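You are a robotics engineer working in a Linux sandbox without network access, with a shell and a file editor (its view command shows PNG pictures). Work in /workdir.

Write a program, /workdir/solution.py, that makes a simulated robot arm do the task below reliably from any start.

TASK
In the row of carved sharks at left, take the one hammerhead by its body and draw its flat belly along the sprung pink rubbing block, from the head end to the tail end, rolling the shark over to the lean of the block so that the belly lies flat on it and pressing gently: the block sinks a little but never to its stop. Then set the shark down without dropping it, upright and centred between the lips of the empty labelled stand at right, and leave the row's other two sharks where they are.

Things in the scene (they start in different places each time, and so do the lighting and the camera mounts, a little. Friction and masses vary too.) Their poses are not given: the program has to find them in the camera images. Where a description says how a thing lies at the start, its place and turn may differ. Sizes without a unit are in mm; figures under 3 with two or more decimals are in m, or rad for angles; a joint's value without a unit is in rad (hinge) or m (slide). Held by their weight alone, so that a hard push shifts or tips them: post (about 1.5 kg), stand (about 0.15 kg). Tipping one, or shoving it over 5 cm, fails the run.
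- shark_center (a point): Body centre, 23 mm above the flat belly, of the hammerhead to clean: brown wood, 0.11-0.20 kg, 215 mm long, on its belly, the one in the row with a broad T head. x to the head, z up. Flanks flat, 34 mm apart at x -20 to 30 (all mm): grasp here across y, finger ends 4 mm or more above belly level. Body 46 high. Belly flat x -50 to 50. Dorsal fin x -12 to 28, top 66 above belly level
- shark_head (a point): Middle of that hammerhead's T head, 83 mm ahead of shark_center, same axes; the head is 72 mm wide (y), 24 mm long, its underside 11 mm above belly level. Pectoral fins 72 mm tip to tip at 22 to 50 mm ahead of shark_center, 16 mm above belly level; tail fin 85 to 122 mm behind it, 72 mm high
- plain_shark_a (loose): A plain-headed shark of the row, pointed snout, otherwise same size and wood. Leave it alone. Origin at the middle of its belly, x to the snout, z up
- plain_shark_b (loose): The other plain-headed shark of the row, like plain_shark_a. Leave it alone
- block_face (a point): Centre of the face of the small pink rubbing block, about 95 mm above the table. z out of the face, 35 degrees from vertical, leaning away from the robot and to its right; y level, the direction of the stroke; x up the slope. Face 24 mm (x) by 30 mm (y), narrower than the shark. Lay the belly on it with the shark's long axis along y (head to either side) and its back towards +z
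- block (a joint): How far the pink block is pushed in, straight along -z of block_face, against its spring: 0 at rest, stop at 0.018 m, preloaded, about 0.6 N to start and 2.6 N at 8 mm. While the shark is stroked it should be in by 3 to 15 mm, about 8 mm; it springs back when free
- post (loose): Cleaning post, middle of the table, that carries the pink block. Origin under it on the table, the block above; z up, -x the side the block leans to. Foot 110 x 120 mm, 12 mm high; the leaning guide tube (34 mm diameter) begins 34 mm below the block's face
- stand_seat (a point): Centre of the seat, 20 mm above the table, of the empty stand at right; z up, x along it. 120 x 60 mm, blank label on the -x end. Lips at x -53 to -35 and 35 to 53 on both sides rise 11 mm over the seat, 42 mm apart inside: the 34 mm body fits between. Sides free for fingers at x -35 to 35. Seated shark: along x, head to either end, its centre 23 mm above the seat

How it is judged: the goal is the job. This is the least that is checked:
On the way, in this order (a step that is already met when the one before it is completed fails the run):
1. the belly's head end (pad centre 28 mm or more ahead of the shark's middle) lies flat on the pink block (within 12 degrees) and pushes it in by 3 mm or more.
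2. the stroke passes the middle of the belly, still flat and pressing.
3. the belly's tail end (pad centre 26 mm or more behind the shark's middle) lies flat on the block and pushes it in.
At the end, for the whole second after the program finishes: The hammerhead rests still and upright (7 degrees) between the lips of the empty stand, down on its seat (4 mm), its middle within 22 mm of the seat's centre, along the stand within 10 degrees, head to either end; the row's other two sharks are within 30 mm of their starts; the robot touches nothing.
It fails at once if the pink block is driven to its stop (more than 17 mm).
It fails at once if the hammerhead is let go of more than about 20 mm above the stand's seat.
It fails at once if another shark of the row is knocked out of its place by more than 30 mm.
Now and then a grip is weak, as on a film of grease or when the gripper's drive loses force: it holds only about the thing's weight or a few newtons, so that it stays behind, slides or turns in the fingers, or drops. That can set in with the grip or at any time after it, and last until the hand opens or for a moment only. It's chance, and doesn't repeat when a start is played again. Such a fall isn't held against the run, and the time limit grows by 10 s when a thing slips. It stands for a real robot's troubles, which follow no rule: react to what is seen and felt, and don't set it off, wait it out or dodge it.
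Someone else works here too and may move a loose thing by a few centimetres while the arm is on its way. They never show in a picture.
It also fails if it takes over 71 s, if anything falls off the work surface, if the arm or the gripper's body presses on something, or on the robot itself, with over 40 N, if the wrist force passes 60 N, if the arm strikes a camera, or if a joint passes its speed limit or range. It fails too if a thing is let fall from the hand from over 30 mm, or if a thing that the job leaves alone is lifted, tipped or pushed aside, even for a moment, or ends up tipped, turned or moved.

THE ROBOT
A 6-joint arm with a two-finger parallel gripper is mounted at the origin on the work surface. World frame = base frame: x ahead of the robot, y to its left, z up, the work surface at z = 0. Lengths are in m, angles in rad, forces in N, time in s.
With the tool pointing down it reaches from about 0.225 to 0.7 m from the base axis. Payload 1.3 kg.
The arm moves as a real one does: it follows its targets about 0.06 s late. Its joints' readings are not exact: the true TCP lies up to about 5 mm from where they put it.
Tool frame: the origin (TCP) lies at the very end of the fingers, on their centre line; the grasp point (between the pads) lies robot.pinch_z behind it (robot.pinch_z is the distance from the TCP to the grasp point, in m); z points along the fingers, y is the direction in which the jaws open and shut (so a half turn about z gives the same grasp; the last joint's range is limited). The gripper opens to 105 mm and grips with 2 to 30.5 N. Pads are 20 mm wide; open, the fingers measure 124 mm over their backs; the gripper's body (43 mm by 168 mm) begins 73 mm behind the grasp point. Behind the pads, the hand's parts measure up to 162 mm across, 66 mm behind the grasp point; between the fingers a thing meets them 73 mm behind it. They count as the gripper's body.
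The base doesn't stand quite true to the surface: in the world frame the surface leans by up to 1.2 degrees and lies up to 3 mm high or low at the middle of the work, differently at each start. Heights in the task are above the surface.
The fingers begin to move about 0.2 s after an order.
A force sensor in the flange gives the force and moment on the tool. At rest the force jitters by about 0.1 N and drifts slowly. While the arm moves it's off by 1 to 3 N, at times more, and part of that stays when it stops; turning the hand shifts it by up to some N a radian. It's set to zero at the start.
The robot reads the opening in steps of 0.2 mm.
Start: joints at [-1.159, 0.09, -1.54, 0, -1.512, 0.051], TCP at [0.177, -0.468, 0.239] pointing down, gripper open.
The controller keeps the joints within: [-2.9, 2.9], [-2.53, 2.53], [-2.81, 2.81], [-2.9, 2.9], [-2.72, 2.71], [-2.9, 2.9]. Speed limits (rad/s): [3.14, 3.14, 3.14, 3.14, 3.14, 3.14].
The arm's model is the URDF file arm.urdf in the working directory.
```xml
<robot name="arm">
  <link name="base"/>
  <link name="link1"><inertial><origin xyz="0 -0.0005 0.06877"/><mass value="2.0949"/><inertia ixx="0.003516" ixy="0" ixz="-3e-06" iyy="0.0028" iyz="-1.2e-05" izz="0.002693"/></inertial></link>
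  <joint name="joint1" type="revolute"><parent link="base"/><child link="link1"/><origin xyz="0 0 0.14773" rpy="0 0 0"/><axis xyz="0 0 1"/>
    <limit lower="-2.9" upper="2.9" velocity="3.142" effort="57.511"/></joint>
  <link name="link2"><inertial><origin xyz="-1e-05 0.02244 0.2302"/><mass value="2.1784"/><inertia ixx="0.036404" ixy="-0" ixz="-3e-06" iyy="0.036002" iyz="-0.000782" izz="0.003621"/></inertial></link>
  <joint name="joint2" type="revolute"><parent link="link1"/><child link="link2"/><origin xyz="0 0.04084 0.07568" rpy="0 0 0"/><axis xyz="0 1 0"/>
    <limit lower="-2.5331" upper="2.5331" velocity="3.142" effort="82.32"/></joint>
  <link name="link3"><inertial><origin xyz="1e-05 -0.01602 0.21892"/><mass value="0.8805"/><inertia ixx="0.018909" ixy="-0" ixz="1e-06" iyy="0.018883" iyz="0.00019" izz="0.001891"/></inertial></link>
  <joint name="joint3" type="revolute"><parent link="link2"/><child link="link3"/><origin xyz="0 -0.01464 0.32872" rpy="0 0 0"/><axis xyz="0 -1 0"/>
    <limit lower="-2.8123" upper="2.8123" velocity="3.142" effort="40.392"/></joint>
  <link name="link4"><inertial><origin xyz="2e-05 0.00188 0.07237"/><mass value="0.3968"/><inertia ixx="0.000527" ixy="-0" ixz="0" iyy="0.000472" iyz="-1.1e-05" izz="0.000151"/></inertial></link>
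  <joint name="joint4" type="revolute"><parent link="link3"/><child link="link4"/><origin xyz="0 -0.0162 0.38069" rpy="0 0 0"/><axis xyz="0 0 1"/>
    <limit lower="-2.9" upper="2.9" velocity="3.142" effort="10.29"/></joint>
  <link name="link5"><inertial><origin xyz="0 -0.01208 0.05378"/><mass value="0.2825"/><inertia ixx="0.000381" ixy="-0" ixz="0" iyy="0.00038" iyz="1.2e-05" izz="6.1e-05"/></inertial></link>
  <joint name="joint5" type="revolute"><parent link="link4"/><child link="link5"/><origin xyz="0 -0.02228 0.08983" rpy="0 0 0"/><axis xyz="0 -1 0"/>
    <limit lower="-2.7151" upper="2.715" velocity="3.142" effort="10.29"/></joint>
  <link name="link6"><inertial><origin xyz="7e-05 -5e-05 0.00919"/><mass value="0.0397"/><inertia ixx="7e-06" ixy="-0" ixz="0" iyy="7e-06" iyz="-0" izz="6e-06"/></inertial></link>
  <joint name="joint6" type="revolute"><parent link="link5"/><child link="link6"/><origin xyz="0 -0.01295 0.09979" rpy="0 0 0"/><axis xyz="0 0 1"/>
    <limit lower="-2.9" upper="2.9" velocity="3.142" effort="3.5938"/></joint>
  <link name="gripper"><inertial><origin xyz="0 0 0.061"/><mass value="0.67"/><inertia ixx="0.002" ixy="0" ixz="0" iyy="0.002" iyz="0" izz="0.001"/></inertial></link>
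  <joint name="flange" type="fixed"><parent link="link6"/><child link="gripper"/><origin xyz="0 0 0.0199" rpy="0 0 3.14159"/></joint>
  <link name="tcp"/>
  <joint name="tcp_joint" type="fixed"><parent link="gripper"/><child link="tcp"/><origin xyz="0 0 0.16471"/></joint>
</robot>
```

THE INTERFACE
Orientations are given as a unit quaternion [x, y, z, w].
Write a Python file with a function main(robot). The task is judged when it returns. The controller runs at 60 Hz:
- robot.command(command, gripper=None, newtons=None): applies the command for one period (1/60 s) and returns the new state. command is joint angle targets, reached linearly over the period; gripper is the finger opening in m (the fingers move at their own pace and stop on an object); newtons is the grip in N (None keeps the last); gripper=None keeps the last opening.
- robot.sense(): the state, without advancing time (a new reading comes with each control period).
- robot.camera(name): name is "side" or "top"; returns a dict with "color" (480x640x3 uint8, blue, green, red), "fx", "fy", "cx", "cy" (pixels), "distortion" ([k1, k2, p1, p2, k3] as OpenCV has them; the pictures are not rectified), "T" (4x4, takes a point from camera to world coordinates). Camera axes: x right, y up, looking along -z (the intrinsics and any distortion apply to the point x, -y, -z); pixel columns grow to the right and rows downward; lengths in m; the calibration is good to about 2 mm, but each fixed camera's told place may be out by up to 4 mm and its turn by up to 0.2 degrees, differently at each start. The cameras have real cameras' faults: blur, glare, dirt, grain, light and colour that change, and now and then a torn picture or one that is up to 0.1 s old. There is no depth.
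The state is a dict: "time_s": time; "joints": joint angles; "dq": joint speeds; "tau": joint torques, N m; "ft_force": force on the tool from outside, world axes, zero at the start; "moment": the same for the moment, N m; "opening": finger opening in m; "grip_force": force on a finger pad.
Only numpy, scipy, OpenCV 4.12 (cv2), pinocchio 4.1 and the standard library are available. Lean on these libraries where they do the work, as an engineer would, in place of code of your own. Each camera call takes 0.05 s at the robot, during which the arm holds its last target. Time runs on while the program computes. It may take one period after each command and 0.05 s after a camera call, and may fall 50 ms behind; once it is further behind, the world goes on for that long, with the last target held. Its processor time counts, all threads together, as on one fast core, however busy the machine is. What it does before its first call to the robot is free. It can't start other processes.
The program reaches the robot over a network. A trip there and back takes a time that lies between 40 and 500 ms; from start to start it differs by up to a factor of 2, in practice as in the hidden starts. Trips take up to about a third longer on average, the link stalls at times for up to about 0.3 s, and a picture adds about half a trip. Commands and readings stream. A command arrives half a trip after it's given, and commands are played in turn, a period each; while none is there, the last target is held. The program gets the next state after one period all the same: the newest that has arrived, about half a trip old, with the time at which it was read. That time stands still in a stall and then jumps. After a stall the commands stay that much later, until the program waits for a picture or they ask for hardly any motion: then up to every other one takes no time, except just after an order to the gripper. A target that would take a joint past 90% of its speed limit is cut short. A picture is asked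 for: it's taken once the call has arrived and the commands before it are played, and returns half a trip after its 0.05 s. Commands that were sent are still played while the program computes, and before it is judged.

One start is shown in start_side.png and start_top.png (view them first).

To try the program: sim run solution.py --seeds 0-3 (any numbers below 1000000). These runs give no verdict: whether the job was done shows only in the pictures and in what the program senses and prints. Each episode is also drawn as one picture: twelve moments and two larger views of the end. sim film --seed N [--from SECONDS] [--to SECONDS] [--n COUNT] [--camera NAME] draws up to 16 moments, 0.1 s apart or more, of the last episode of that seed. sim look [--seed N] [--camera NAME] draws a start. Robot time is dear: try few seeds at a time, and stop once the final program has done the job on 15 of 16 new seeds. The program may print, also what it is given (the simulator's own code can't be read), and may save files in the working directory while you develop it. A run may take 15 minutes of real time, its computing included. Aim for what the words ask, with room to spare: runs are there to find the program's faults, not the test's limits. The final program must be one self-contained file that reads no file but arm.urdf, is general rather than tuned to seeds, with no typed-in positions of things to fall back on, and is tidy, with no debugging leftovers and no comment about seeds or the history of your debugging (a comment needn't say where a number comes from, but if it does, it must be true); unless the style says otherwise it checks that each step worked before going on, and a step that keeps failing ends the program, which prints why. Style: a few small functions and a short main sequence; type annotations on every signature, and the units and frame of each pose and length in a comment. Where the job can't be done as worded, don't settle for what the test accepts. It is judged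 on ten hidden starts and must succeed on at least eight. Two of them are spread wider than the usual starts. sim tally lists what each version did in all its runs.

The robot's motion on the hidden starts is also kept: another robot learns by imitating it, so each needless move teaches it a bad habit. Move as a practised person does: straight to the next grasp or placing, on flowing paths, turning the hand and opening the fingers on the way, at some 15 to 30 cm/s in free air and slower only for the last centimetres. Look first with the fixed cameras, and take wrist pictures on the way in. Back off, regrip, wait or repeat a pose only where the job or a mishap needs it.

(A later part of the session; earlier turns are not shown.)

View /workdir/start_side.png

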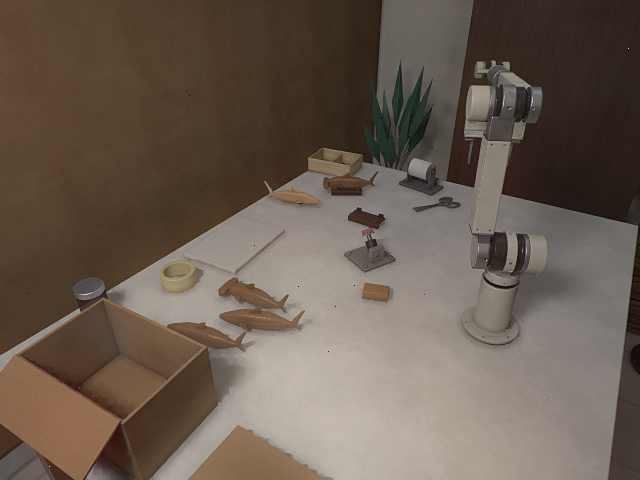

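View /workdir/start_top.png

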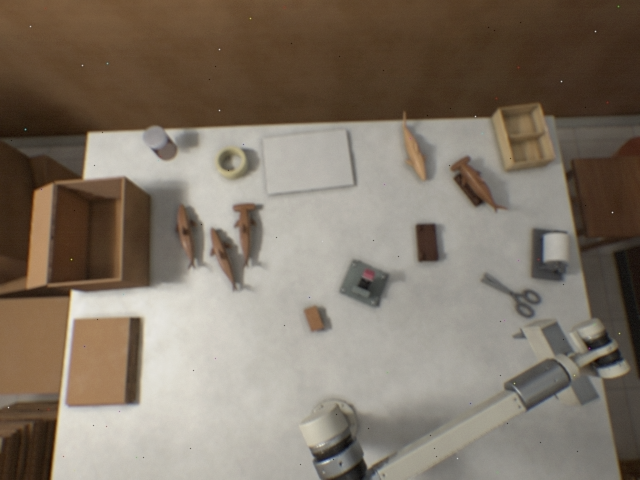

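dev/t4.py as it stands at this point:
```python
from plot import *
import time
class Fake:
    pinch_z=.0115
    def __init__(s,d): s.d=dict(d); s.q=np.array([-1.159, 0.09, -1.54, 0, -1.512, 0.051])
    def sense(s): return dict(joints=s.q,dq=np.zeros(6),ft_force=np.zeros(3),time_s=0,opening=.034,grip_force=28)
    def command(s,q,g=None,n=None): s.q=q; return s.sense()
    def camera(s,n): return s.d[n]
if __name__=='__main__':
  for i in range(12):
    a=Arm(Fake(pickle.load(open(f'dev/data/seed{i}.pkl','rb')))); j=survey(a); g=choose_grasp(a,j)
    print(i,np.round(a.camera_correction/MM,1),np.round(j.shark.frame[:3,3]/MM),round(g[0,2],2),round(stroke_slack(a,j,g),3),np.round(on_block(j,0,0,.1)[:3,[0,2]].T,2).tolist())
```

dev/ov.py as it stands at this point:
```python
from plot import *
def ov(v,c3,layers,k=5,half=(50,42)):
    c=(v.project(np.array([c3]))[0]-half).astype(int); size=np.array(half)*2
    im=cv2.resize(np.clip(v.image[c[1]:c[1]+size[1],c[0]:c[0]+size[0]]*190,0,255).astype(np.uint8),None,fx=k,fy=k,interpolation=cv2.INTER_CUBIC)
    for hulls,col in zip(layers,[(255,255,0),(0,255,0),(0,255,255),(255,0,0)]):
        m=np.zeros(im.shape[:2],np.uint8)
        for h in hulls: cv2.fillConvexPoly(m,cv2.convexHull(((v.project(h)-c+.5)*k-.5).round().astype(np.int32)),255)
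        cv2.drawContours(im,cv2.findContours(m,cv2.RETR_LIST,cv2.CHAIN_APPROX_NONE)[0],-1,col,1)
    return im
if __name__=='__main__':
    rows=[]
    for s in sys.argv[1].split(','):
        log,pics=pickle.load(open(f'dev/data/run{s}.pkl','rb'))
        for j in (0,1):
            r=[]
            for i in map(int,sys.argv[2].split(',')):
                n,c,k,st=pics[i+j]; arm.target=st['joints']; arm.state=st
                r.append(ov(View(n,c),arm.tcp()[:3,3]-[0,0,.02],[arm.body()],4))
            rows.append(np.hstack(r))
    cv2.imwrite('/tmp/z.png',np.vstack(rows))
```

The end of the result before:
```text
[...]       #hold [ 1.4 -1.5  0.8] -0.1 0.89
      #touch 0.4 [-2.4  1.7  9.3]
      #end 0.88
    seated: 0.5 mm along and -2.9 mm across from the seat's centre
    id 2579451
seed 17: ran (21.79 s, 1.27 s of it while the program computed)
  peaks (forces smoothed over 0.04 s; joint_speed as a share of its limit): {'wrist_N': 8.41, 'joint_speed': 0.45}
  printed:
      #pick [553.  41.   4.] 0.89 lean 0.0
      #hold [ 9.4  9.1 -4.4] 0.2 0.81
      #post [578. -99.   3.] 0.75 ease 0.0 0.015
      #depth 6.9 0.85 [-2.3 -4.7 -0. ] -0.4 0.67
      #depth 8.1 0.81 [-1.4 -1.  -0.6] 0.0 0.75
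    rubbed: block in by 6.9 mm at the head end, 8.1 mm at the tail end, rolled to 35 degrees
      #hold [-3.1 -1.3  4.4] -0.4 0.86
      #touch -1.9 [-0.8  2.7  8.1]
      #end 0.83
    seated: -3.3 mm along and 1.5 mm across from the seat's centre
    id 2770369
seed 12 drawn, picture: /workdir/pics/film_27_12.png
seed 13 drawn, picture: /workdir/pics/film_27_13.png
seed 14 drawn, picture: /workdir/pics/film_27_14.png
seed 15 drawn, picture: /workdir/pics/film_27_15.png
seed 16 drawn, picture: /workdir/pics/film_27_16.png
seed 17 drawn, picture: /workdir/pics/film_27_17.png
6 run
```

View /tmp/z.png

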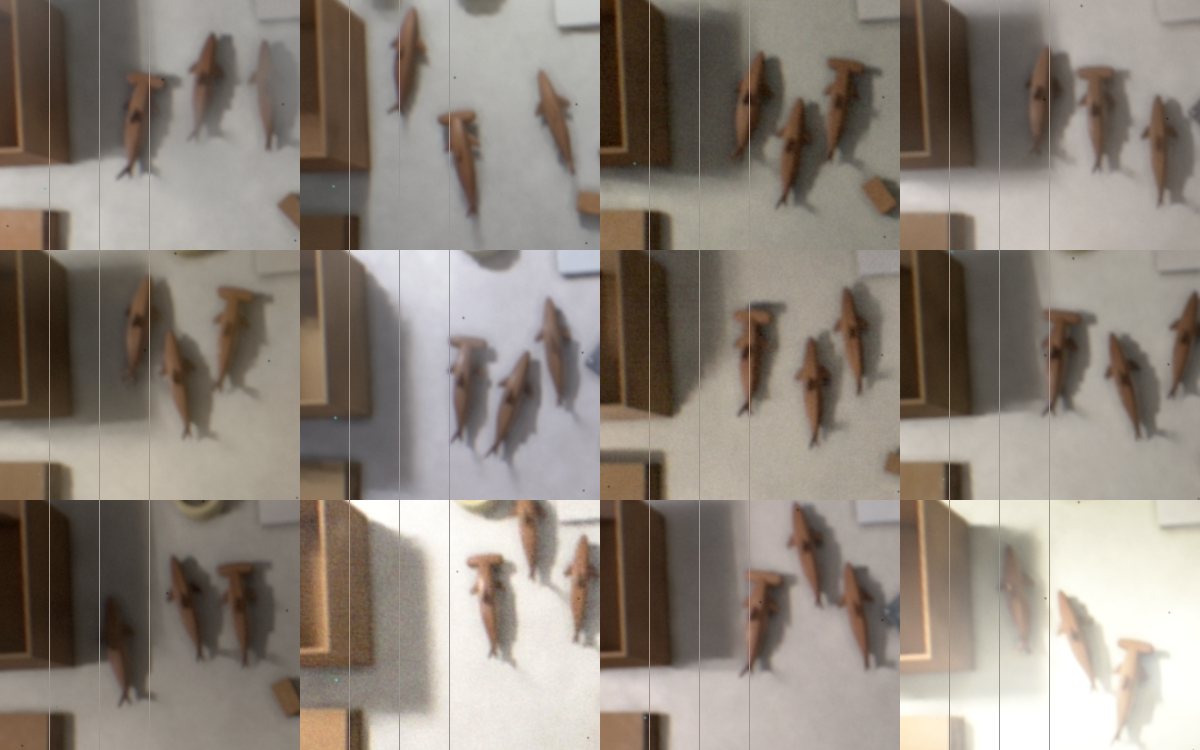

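```bash
cd /workdir; cat > dev/t6.py <<'E'
from ov import *
from t4 import Fake
for s in map(int,sys.argv[1].split(',')):
    log,pics=pickle.load(open(f'dev/data/run{s}.pkl','rb'))
    a=Arm(Fake([p[:2] for p in pics[:2]])); j=survey(a); g=choose_grasp(a,j)
    tops=[i for i,p in enumerate(pics) if p[0]=='top']; i=tops[-2]
    V=[View(p[0],p[1],a.camera_correction) for p in pics[i:i+2]]; a.state=pics[i+1][3]
    f=fit(V,SHARK,Sighting(a.tcp()@np.linalg.inv(g),j.stand.gap),IN_HAND,a.body()); T=pose(-.5*f.gap)@f.frame; v=V[1]
    xs=np.arange(-30,35.); w=1-v.sample(v.cues['wood'],apply(T,np.c_[xs,0*xs+22,0*xs+34]*MM)); fx=(w*xs).sum()/w.sum()
    zs=np.arange(4,40.); w=v.sample(v.cues['wood'],apply(T,np.c_[0*zs+fx,0*zs+24,zs]*MM))
    st=[l[2] for l in log]; k=next(n for n,l in enumerate(log) if l[1]==0.0); c=[x for x in st[k:k+50] if .034<x['opening']<.0595]
    m0=c[0]['moment']; 
    n=(j.post.frame@FACE)[:3,2]; F=np.array([x['ft_force']@n for x in st[pics[5][2]:pics[i-1][2]]])-pics[5][3]['ft_force']@n
    Fd=np.array([x['ft_force'][2] for x in st[pics[3][2]:k]])-pics[3][3]['ft_force'][2]
    sm=lambda F:np.convolve(F,np.ones(6)/6,'valid')
    print(s,'finger x',round(fx,1),'z~',round(4+w.sum(),1),'free max',sm(F[:28]).max().round(1),'press max',sm(F).max().round(1),'descent',sm(Fd).max().round(1),[(round(x['opening']*1e3),round(float((x['moment']-m0)[0]),2)) for x in c])
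E
python3 dev/t6.py 8,10,11,12,13,14,15,16,17
cat > dev/fault.py <<'E'

_mode=open('/workdir/dev/mode').read().split()
_st=dict(n=None,done=False,weak=False)
def _hook(name):
    f=globals()[name]
    def g(*a,**k):
        if _st['n'] is None: _st['n']=0
        return f(*a,**k)
    globals()[name]=g
_hook(_mode[0])
_cmd=_Rec.command; _sense=_Rec.sense
def _spoof(st): return dict(st,grip_force=28.) if _st['weak'] and _mode[2]=='grease' and st['opening']>.002 else st
def _command(s,q,g=None,n=None):
    if g is not None and g>0: _st['weak']=False
    if _st['n'] is not None:
        _st['n']+=1
        if _st['n']==int(_mode[1]):
            print('FAULT',s.r.sense()['time_s'])
            if _mode[2]=='drop': g=.04
            else: g,n=0.,2.; _st['weak']=True
        if _mode[2]=='drop' and _st['n']==int(_mode[1])+12: g=0.
    return _spoof(_cmd(s,q,g,n))
_Rec.command=_command; _Rec.sense=lambda s:_spoof(_sense(s))
E
cat > dev/gof.sh <<'E'
cd /workdir; echo $2 $3 $4 > dev/mode; cat dev/p1.py dev/p2.py dev/p3.py dev/rec.py dev/fault.py > dev/faulty.py
sim run dev/faulty.py --seeds $1 | tee dev/last.txt
awk '/^seed/{s=$2; sub(":","",s)} /^ *id /{print "mv dev/data/r"$2".pkl dev/data/run"s".pkl"}' dev/last.txt | sh
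E
sh dev/gof.sh 18 rub 5 weak; sh dev/gof.sh 19 stroke 5 grease;  sh dev/gof.sh 20 seat 45 drop
```

```text
8 finger x 0.4 z~ 19.8 free max 0.9 press max 3.7 descent 0.0 [(59, 0.0), (58, 0.0), (58, 0.0), (56, -0.0), (54, 0.0), (46, -0.0), (41, 0.0), (37, -0.0), (35, 0.01)]
10 finger x -0.3 z~ 10.7 free max 1.5 press max 4.0 descent 0.3 [(59, 0.0), (58, 0.01), (56, 0.0), (54, 0.01), (54, 0.01), (51, -0.29), (48, -0.23), (39, -0.05), (35, -0.17)]
11 finger x -2.4 z~ 17.3 free max 1.1 press max 3.6 descent 0.7 [(58, 0.0), (56, 0.0), (52, -0.0), (49, -0.01), (49, -0.01), (46, -0.01), (39, -0.05), (35, -0.06)]
12 finger x 1.4 z~ 15.3 free max 0.7 press max 3.0 descent 1.0 [(58, 0.0), (56, -0.01), (54, 0.0), (51, 0.0), (48, -0.0), (44, -0.51), (41, -0.2), (37, -0.14)]
13 finger x 2.7 z~ 12.2 free max 0.7 press max 3.3 descent 1.4 [(59, 0.0), (56, -0.0), (52, 0.01), (49, 0.0), (48, -0.0), (44, -0.11), (41, -0.11), (37, -0.11)]
14 finger x -0.5 z~ 12.5 free max 1.3 press max 2.9 descent 0.8 [(59, 0.0), (57, -0.0), (56, 0.01), (54, -0.0), (49, 0.0), (46, -0.06), (42, -0.11), (39, -0.05), (35, -0.08)]
15 finger x -0.7 z~ 9.9 free max 0.7 press max 3.3 descent 0.2 [(59, 0.0), (57, 0.0), (56, 0.0), (54, 0.01), (51, 0.0), (51, 0.0), (51, 0.0), (51, 0.0), (51, 0.0), (51, 0.0), (51, 0.0), (51, 0.0), (51, 0.0), (51, 0.0), (51, 0.0), (51, 0.0), (51, 0.0), (51, 0.0), (51, 0.0), (51, 0.0)]
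16 finger x 0.2 z~ 9.4 free max 1.0 press max 2.9 descent 0.9 [(54, 0.0), (51, -0.01), (46, 0.0), (42, -0.0), (39, 0.0), (37, 0.0)]
17 finger x 0.0 z~ 12.7 free max 0.2 press max 2.7 descent 0.5 [(35, 0.0), (35, 0.0)]
seed 18: ran (29.32 s, 1.59 s of it while the program computed)
  peaks (forces smoothed over 0.04 s; joint_speed as a share of its limit): {'wrist_N': 5.88, 'joint_speed': 0.45}; upsets: ['post was moved 35 mm at 15.0 s']
  printed:
      #pick [479. 133.  -1.] 0.85 lean 0.5
    FAULT 6.525
    6.8 s: the grip gave way
      #hold [-8.3  7.3  6.2] 2.2 0.68
      #touch 5.6 [0.1 0.6 6. ]
      #pick [487. 134.  -1.] 0.86 lean 0.5
      #hold [ 8.5  2.5 -1.6] -1.6 0.7
      #post [647. -91.   1.] 0.72 ease 0.03490658503988659 -0.0
      #depth 8.0 0.85 [1.4 2.4 0. ] 0.4 0.58
      #depth 7.2 0.86 [ 1.7  4.6 -0.2] 1.0 0.72
    rubbed: block in by 8.0 mm at the head end, 7.2 mm at the tail end, rolled to 33 degrees
      #hold [-1.9 -0.4  0.9] 0.3 0.77
      #touch 0.6 [-3.2  0.4  5.3]
      #end 0.83
    seated: -1.9 mm along and 4.3 mm across from the seat's centre
    id 2428244
seed 18 drawn, picture: /workdir/pics/film_28_18.png
1 run
seed 19: ran (40.3 s, 1.88 s of it while the program computed)
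  peaks (forces smoothed over 0.04 s; joint_speed as a share of its limit): {'wrist_N': 14.72, 'joint_speed': 0.45}
  printed:
      #pick [510. 302.   3.] 0.87 lean 0.0
      #hold [ 8.   2.4 -1.2] -0.1 0.88
      #post [571. -58.   0.] 0.85 ease 0.0 0.04
    FAULT 10.275
      #depth 7.0 0.85 [ 1.2  0.7 -0.8] -2.0 0.8
      #depth 0.2 0.91 [ 11.6   4.5 -17.6] 12.7 0.09
    14.5 s: the shark has moved in the fingers
      #hold [-13.8  -1.2   7.5] 28.5 0.82
      #touch 2.7 [-0.4  0.6  4.4]
      #end 0.9
    seated: 0.3 mm along and 4.9 mm across from the seat's centre
      #pick [ 425. -236.   15.] 0.9 lean 0.0
      #hold [4.  3.1 0.1] -0.1 0.88
      #post [571. -58.   0.] 0.85 ease 0.0 0.039
      #depth 7.1 0.86 [ 0.5  1.1 -0.1] -0.3 0.8
      #depth 7.7 0.88 [ 0.7  3.1 -0.3] 0.0 0.81
    rubbed: block in by 7.1 mm at the head end, 7.7 mm at the tail end, rolled to 35 degrees
      #hold [ 0.  -1.9  0.7] -0.3 0.89
      #touch 0.5 [-2.   1.1  9.4]
      #end 0.9
    seated: -1.3 mm along and 4.7 mm across from the seat's centre
    id 2614007
seed 19 drawn, picture: /workdir/pics/film_29_19.png
1 run
seed 20: ran (30.13 s, 2.03 s of it while the program computed)
  peaks (forces smoothed over 0.04 s; joint_speed as a share of its limit): {'wrist_N': 8.17, 'joint_speed': 0.44}; upsets: ['post was moved 26 mm at 2.2 s']
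  printed:
      #pick [445. 116.  -3.] 0.88 lean 0.0
      #hold [-1.1 -2.2  2.7] -0.3 0.82
      #post [ 411. -167.    2.] 0.9 ease 0.0 0.166
      #depth 8.5 0.8 [ 0.5 -0.3  0.1] -0.2 0.81
      #depth 8.2 0.78 [0.7 0.8 0.1] 0.2 0.78
    rubbed: block in by 8.5 mm at the head end, 8.2 mm at the tail end, rolled to 35 degrees
    FAULT 14.2583
    15.2 s: the grip gave way
      #pick [ 461. -260.    2.] 0.83 lean 0.0
      #hold [ 0.2 -3.3  0.4] -0.6 0.85
      #touch 0.2 [-2.   3.9  7.5]
      #end 0.88
    seated: 1.4 mm along and 1.2 mm across from the seat's centre
    id 2610121
seed 20 drawn, picture: /workdir/pics/film_30_20.png
1 run
```

View /workdir/pics/film_29_19.png

```bash
cd /workdir; cat > dev/t7.py <<'E'
from ov import *
from t4 import Fake
cv2.setNumThreads(1)
rng=np.random.default_rng(0)
for s in (7,8,9,10,11,12,13,14,15,16,17,18,19):
    log,pics=pickle.load(open(f'dev/data/run{s}.pkl','rb'))
    a=Arm(Fake([p[:2] for p in pics[:2]])); j=survey(a); j.grasp=choose_grasp(a,j)
    tops=[i for i,p in enumerate(pics) if p[0]=='top']
    for name,th,last,i in (('shark',SHARK,j.shark,2),('stand',STAND,j.stand,tops[-2])):
        V=[View(p[0],p[1],a.camera_correction) for p in pics[i:i+2]]; a.state=pics[i+1][3]
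        hid=a.body()+([] if th is SHARK else solid(POST,j.post.frame)+solid(SHARK,held(a,j))); o=[]
        for k in range(5):
            t=rng.uniform(0,6.3); r=rng.uniform(.008,.05); L=Sighting(last.frame@pose((r*np.cos(t),r*np.sin(t),0),(0,0,rng.uniform(-.3,.3))),last.gap)
            f=find_again(V,th,L,hid)
            o.append(None if not f else (round(float(np.linalg.norm(offset(last.frame,f[0].frame)[0]))/MM,1),round(float(np.degrees(offset(last.frame,f[0].frame)[1][2])),1)))
        print(s,name,o)
    for n,c,k,st in pics[2:]:
        ref=pics[0 if n=='top' else 1][1]['color']; g=lambda im,y:np.float32(im[y:y+60,:200,1])
        sh=np.array([cv2.phaseCorrelate(cv2.GaussianBlur(g(ref,y),(0,0),1),cv2.GaussianBlur(g(c['color'],y),(0,0),1),cv2.createHanningWindow((200,60),cv2.CV_32F))[0] for y in (280,350,415)])
        if abs(sh).max()>.8: print('   tear?',n,st['time_s'],sh.round(1).tolist())
E
OMP_NUM_THREADS=1 OPENBLAS_NUM_THREADS=1 python3 dev/t7.py
```

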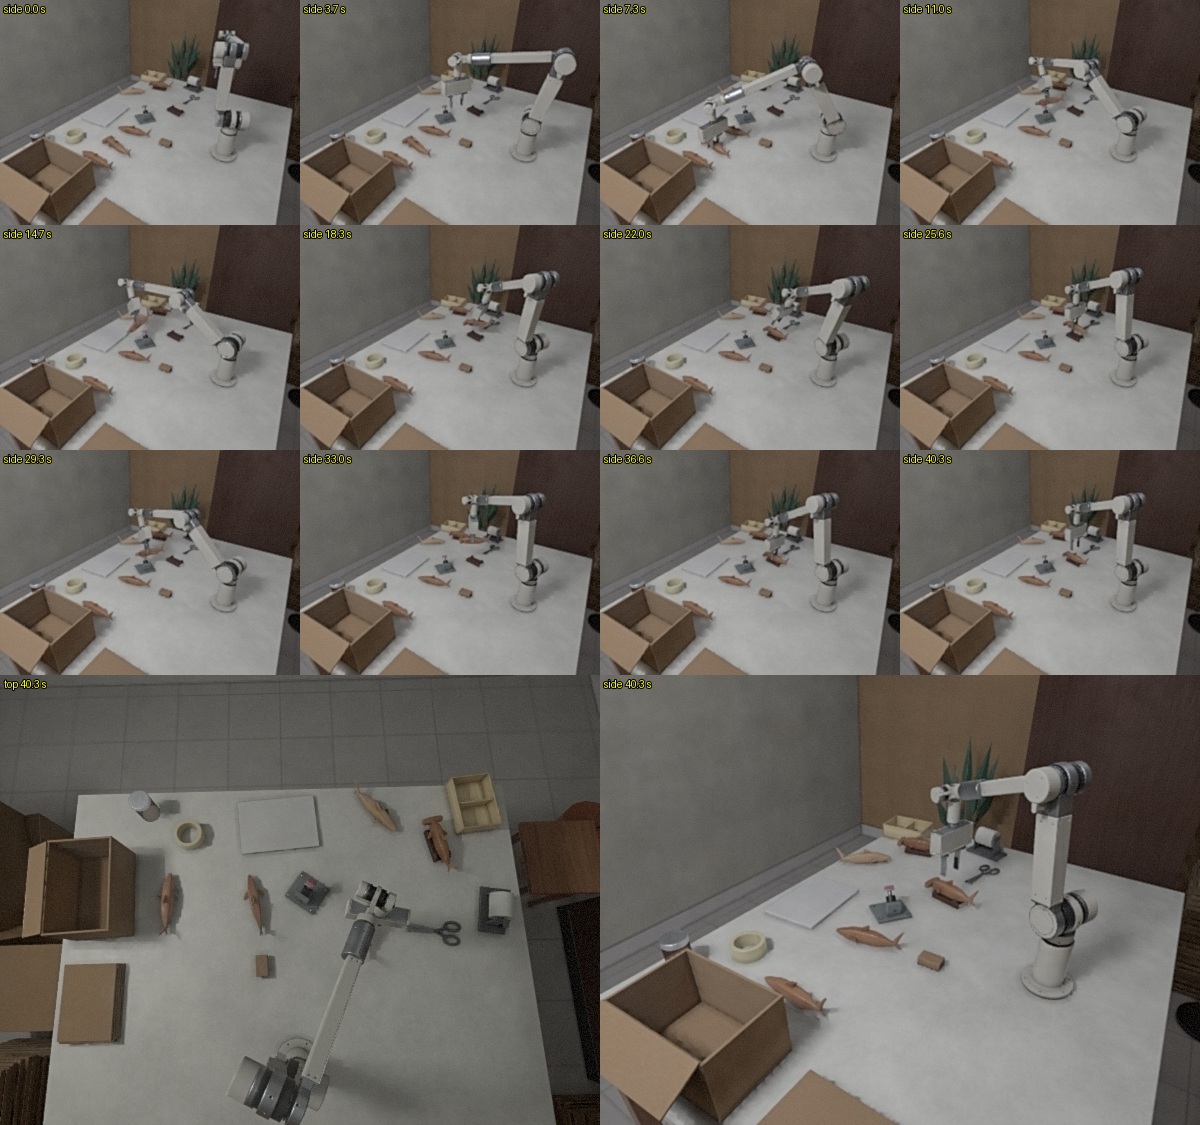

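```text
7 shark [(0.1, -0.0), (0.1, -0.0), (0.2, 0.1), (0.2, 0.1), (0.2, 0.1)]
7 stand [(0.5, -0.5), (0.3, -0.0), (0.3, 0.1), (0.6, 0.3), (0.6, -0.0)]
8 shark [(0.3, -0.0), (0.1, -0.1), (0.1, -0.1), (0.3, 0.3), (0.3, 0.3)]
8 stand [(0.3, 0.2), (0.2, -0.3), (0.1, 0.0), (0.2, -0.1), (0.3, 0.1)]
9 shark [(0.1, -0.2), (0.2, 0.1), (0.2, 0.0), (0.1, 0.1), (0.1, 0.0)]
9 stand [(0.1, 0.4), (0.4, 0.4), (0.2, -0.2), (0.7, 0.5), (0.6, 0.6)]
10 shark [(0.1, -0.1), (0.1, -0.1), (0.2, -0.0), (0.2, -0.0), (0.2, 0.0)]
10 stand [(0.3, 0.1), (0.1, 0.3), (0.3, 0.3), (0.1, 0.2), (0.2, 1.0)]
11 shark [None, None, None, None, None]
11 stand [(0.1, -0.1), (0.2, -0.3), (0.1, -0.1), (0.2, -0.3), (0.3, -0.1)]
12 shark [(0.1, -0.1), (0.2, -0.1), (0.3, -0.0), (0.2, -0.1), (0.2, -0.2)]
12 stand [(0.7, -0.6), (0.6, 0.8), (0.3, 0.5), (0.7, -0.4), (0.6, -0.1)]
13 shark [(0.8, -0.3), (1.0, -0.3), (0.9, -0.3), (0.5, -0.2), (0.4, -0.2)]
13 stand [(0.5, 0.2), (0.6, 0.0), (0.4, 0.0), (0.4, 0.1), (0.6, 0.2)]
14 shark [(0.3, -0.4), (0.4, -0.4), (0.3, -0.4), (0.4, -0.4), (0.3, -0.4)]
14 stand [(0.4, -0.5), (0.3, -0.6), (0.3, -0.5), (0.3, -0.5), (0.4, -0.7)]
15 shark [(0.3, -0.1), (0.2, -0.0), (0.2, 0.1), (0.3, 0.3), (0.2, 0.1)]
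15 stand [(1.4, 0.9), (0.7, -0.5), (0.4, -0.5), (0.7, -0.8), (0.4, -0.5)]
16 shark [(0.2, 0.1), (0.1, 0.2), (0.2, 0.1), (0.2, 0.1), (0.3, 0.2)]
16 stand [(0.2, -0.3), (0.1, -0.4), (0.2, -0.5), (0.3, -0.3), (0.2, -0.4)]
17 shark [(0.3, 0.1), (0.2, -0.0), (0.4, 0.0), (0.1, -0.2), (0.4, 0.1)]
17 stand [(0.3, 0.1), (0.7, 0.2), (0.2, 0.5), (0.2, 0.3), (0.4, 0.2)]
18 shark [(0.3, -0.3), (0.5, -0.1), (0.3, -0.2), (0.3, -0.3), (0.4, -0.3)]
18 stand [(0.2, 0.5), (0.2, 0.4), (0.3, 0.2), (0.2, 0.4), (0.2, 0.5)]
19 shark [(0.1, -0.0), (0.3, 0.1), (0.3, 0.1), (0.2, 0.2), (0.2, 0.1)]
19 stand [(5.9, 1.7), (5.9, 1.6), (5.9, 1.6), (6.0, 1.7), (5.7, 1.8)]
```

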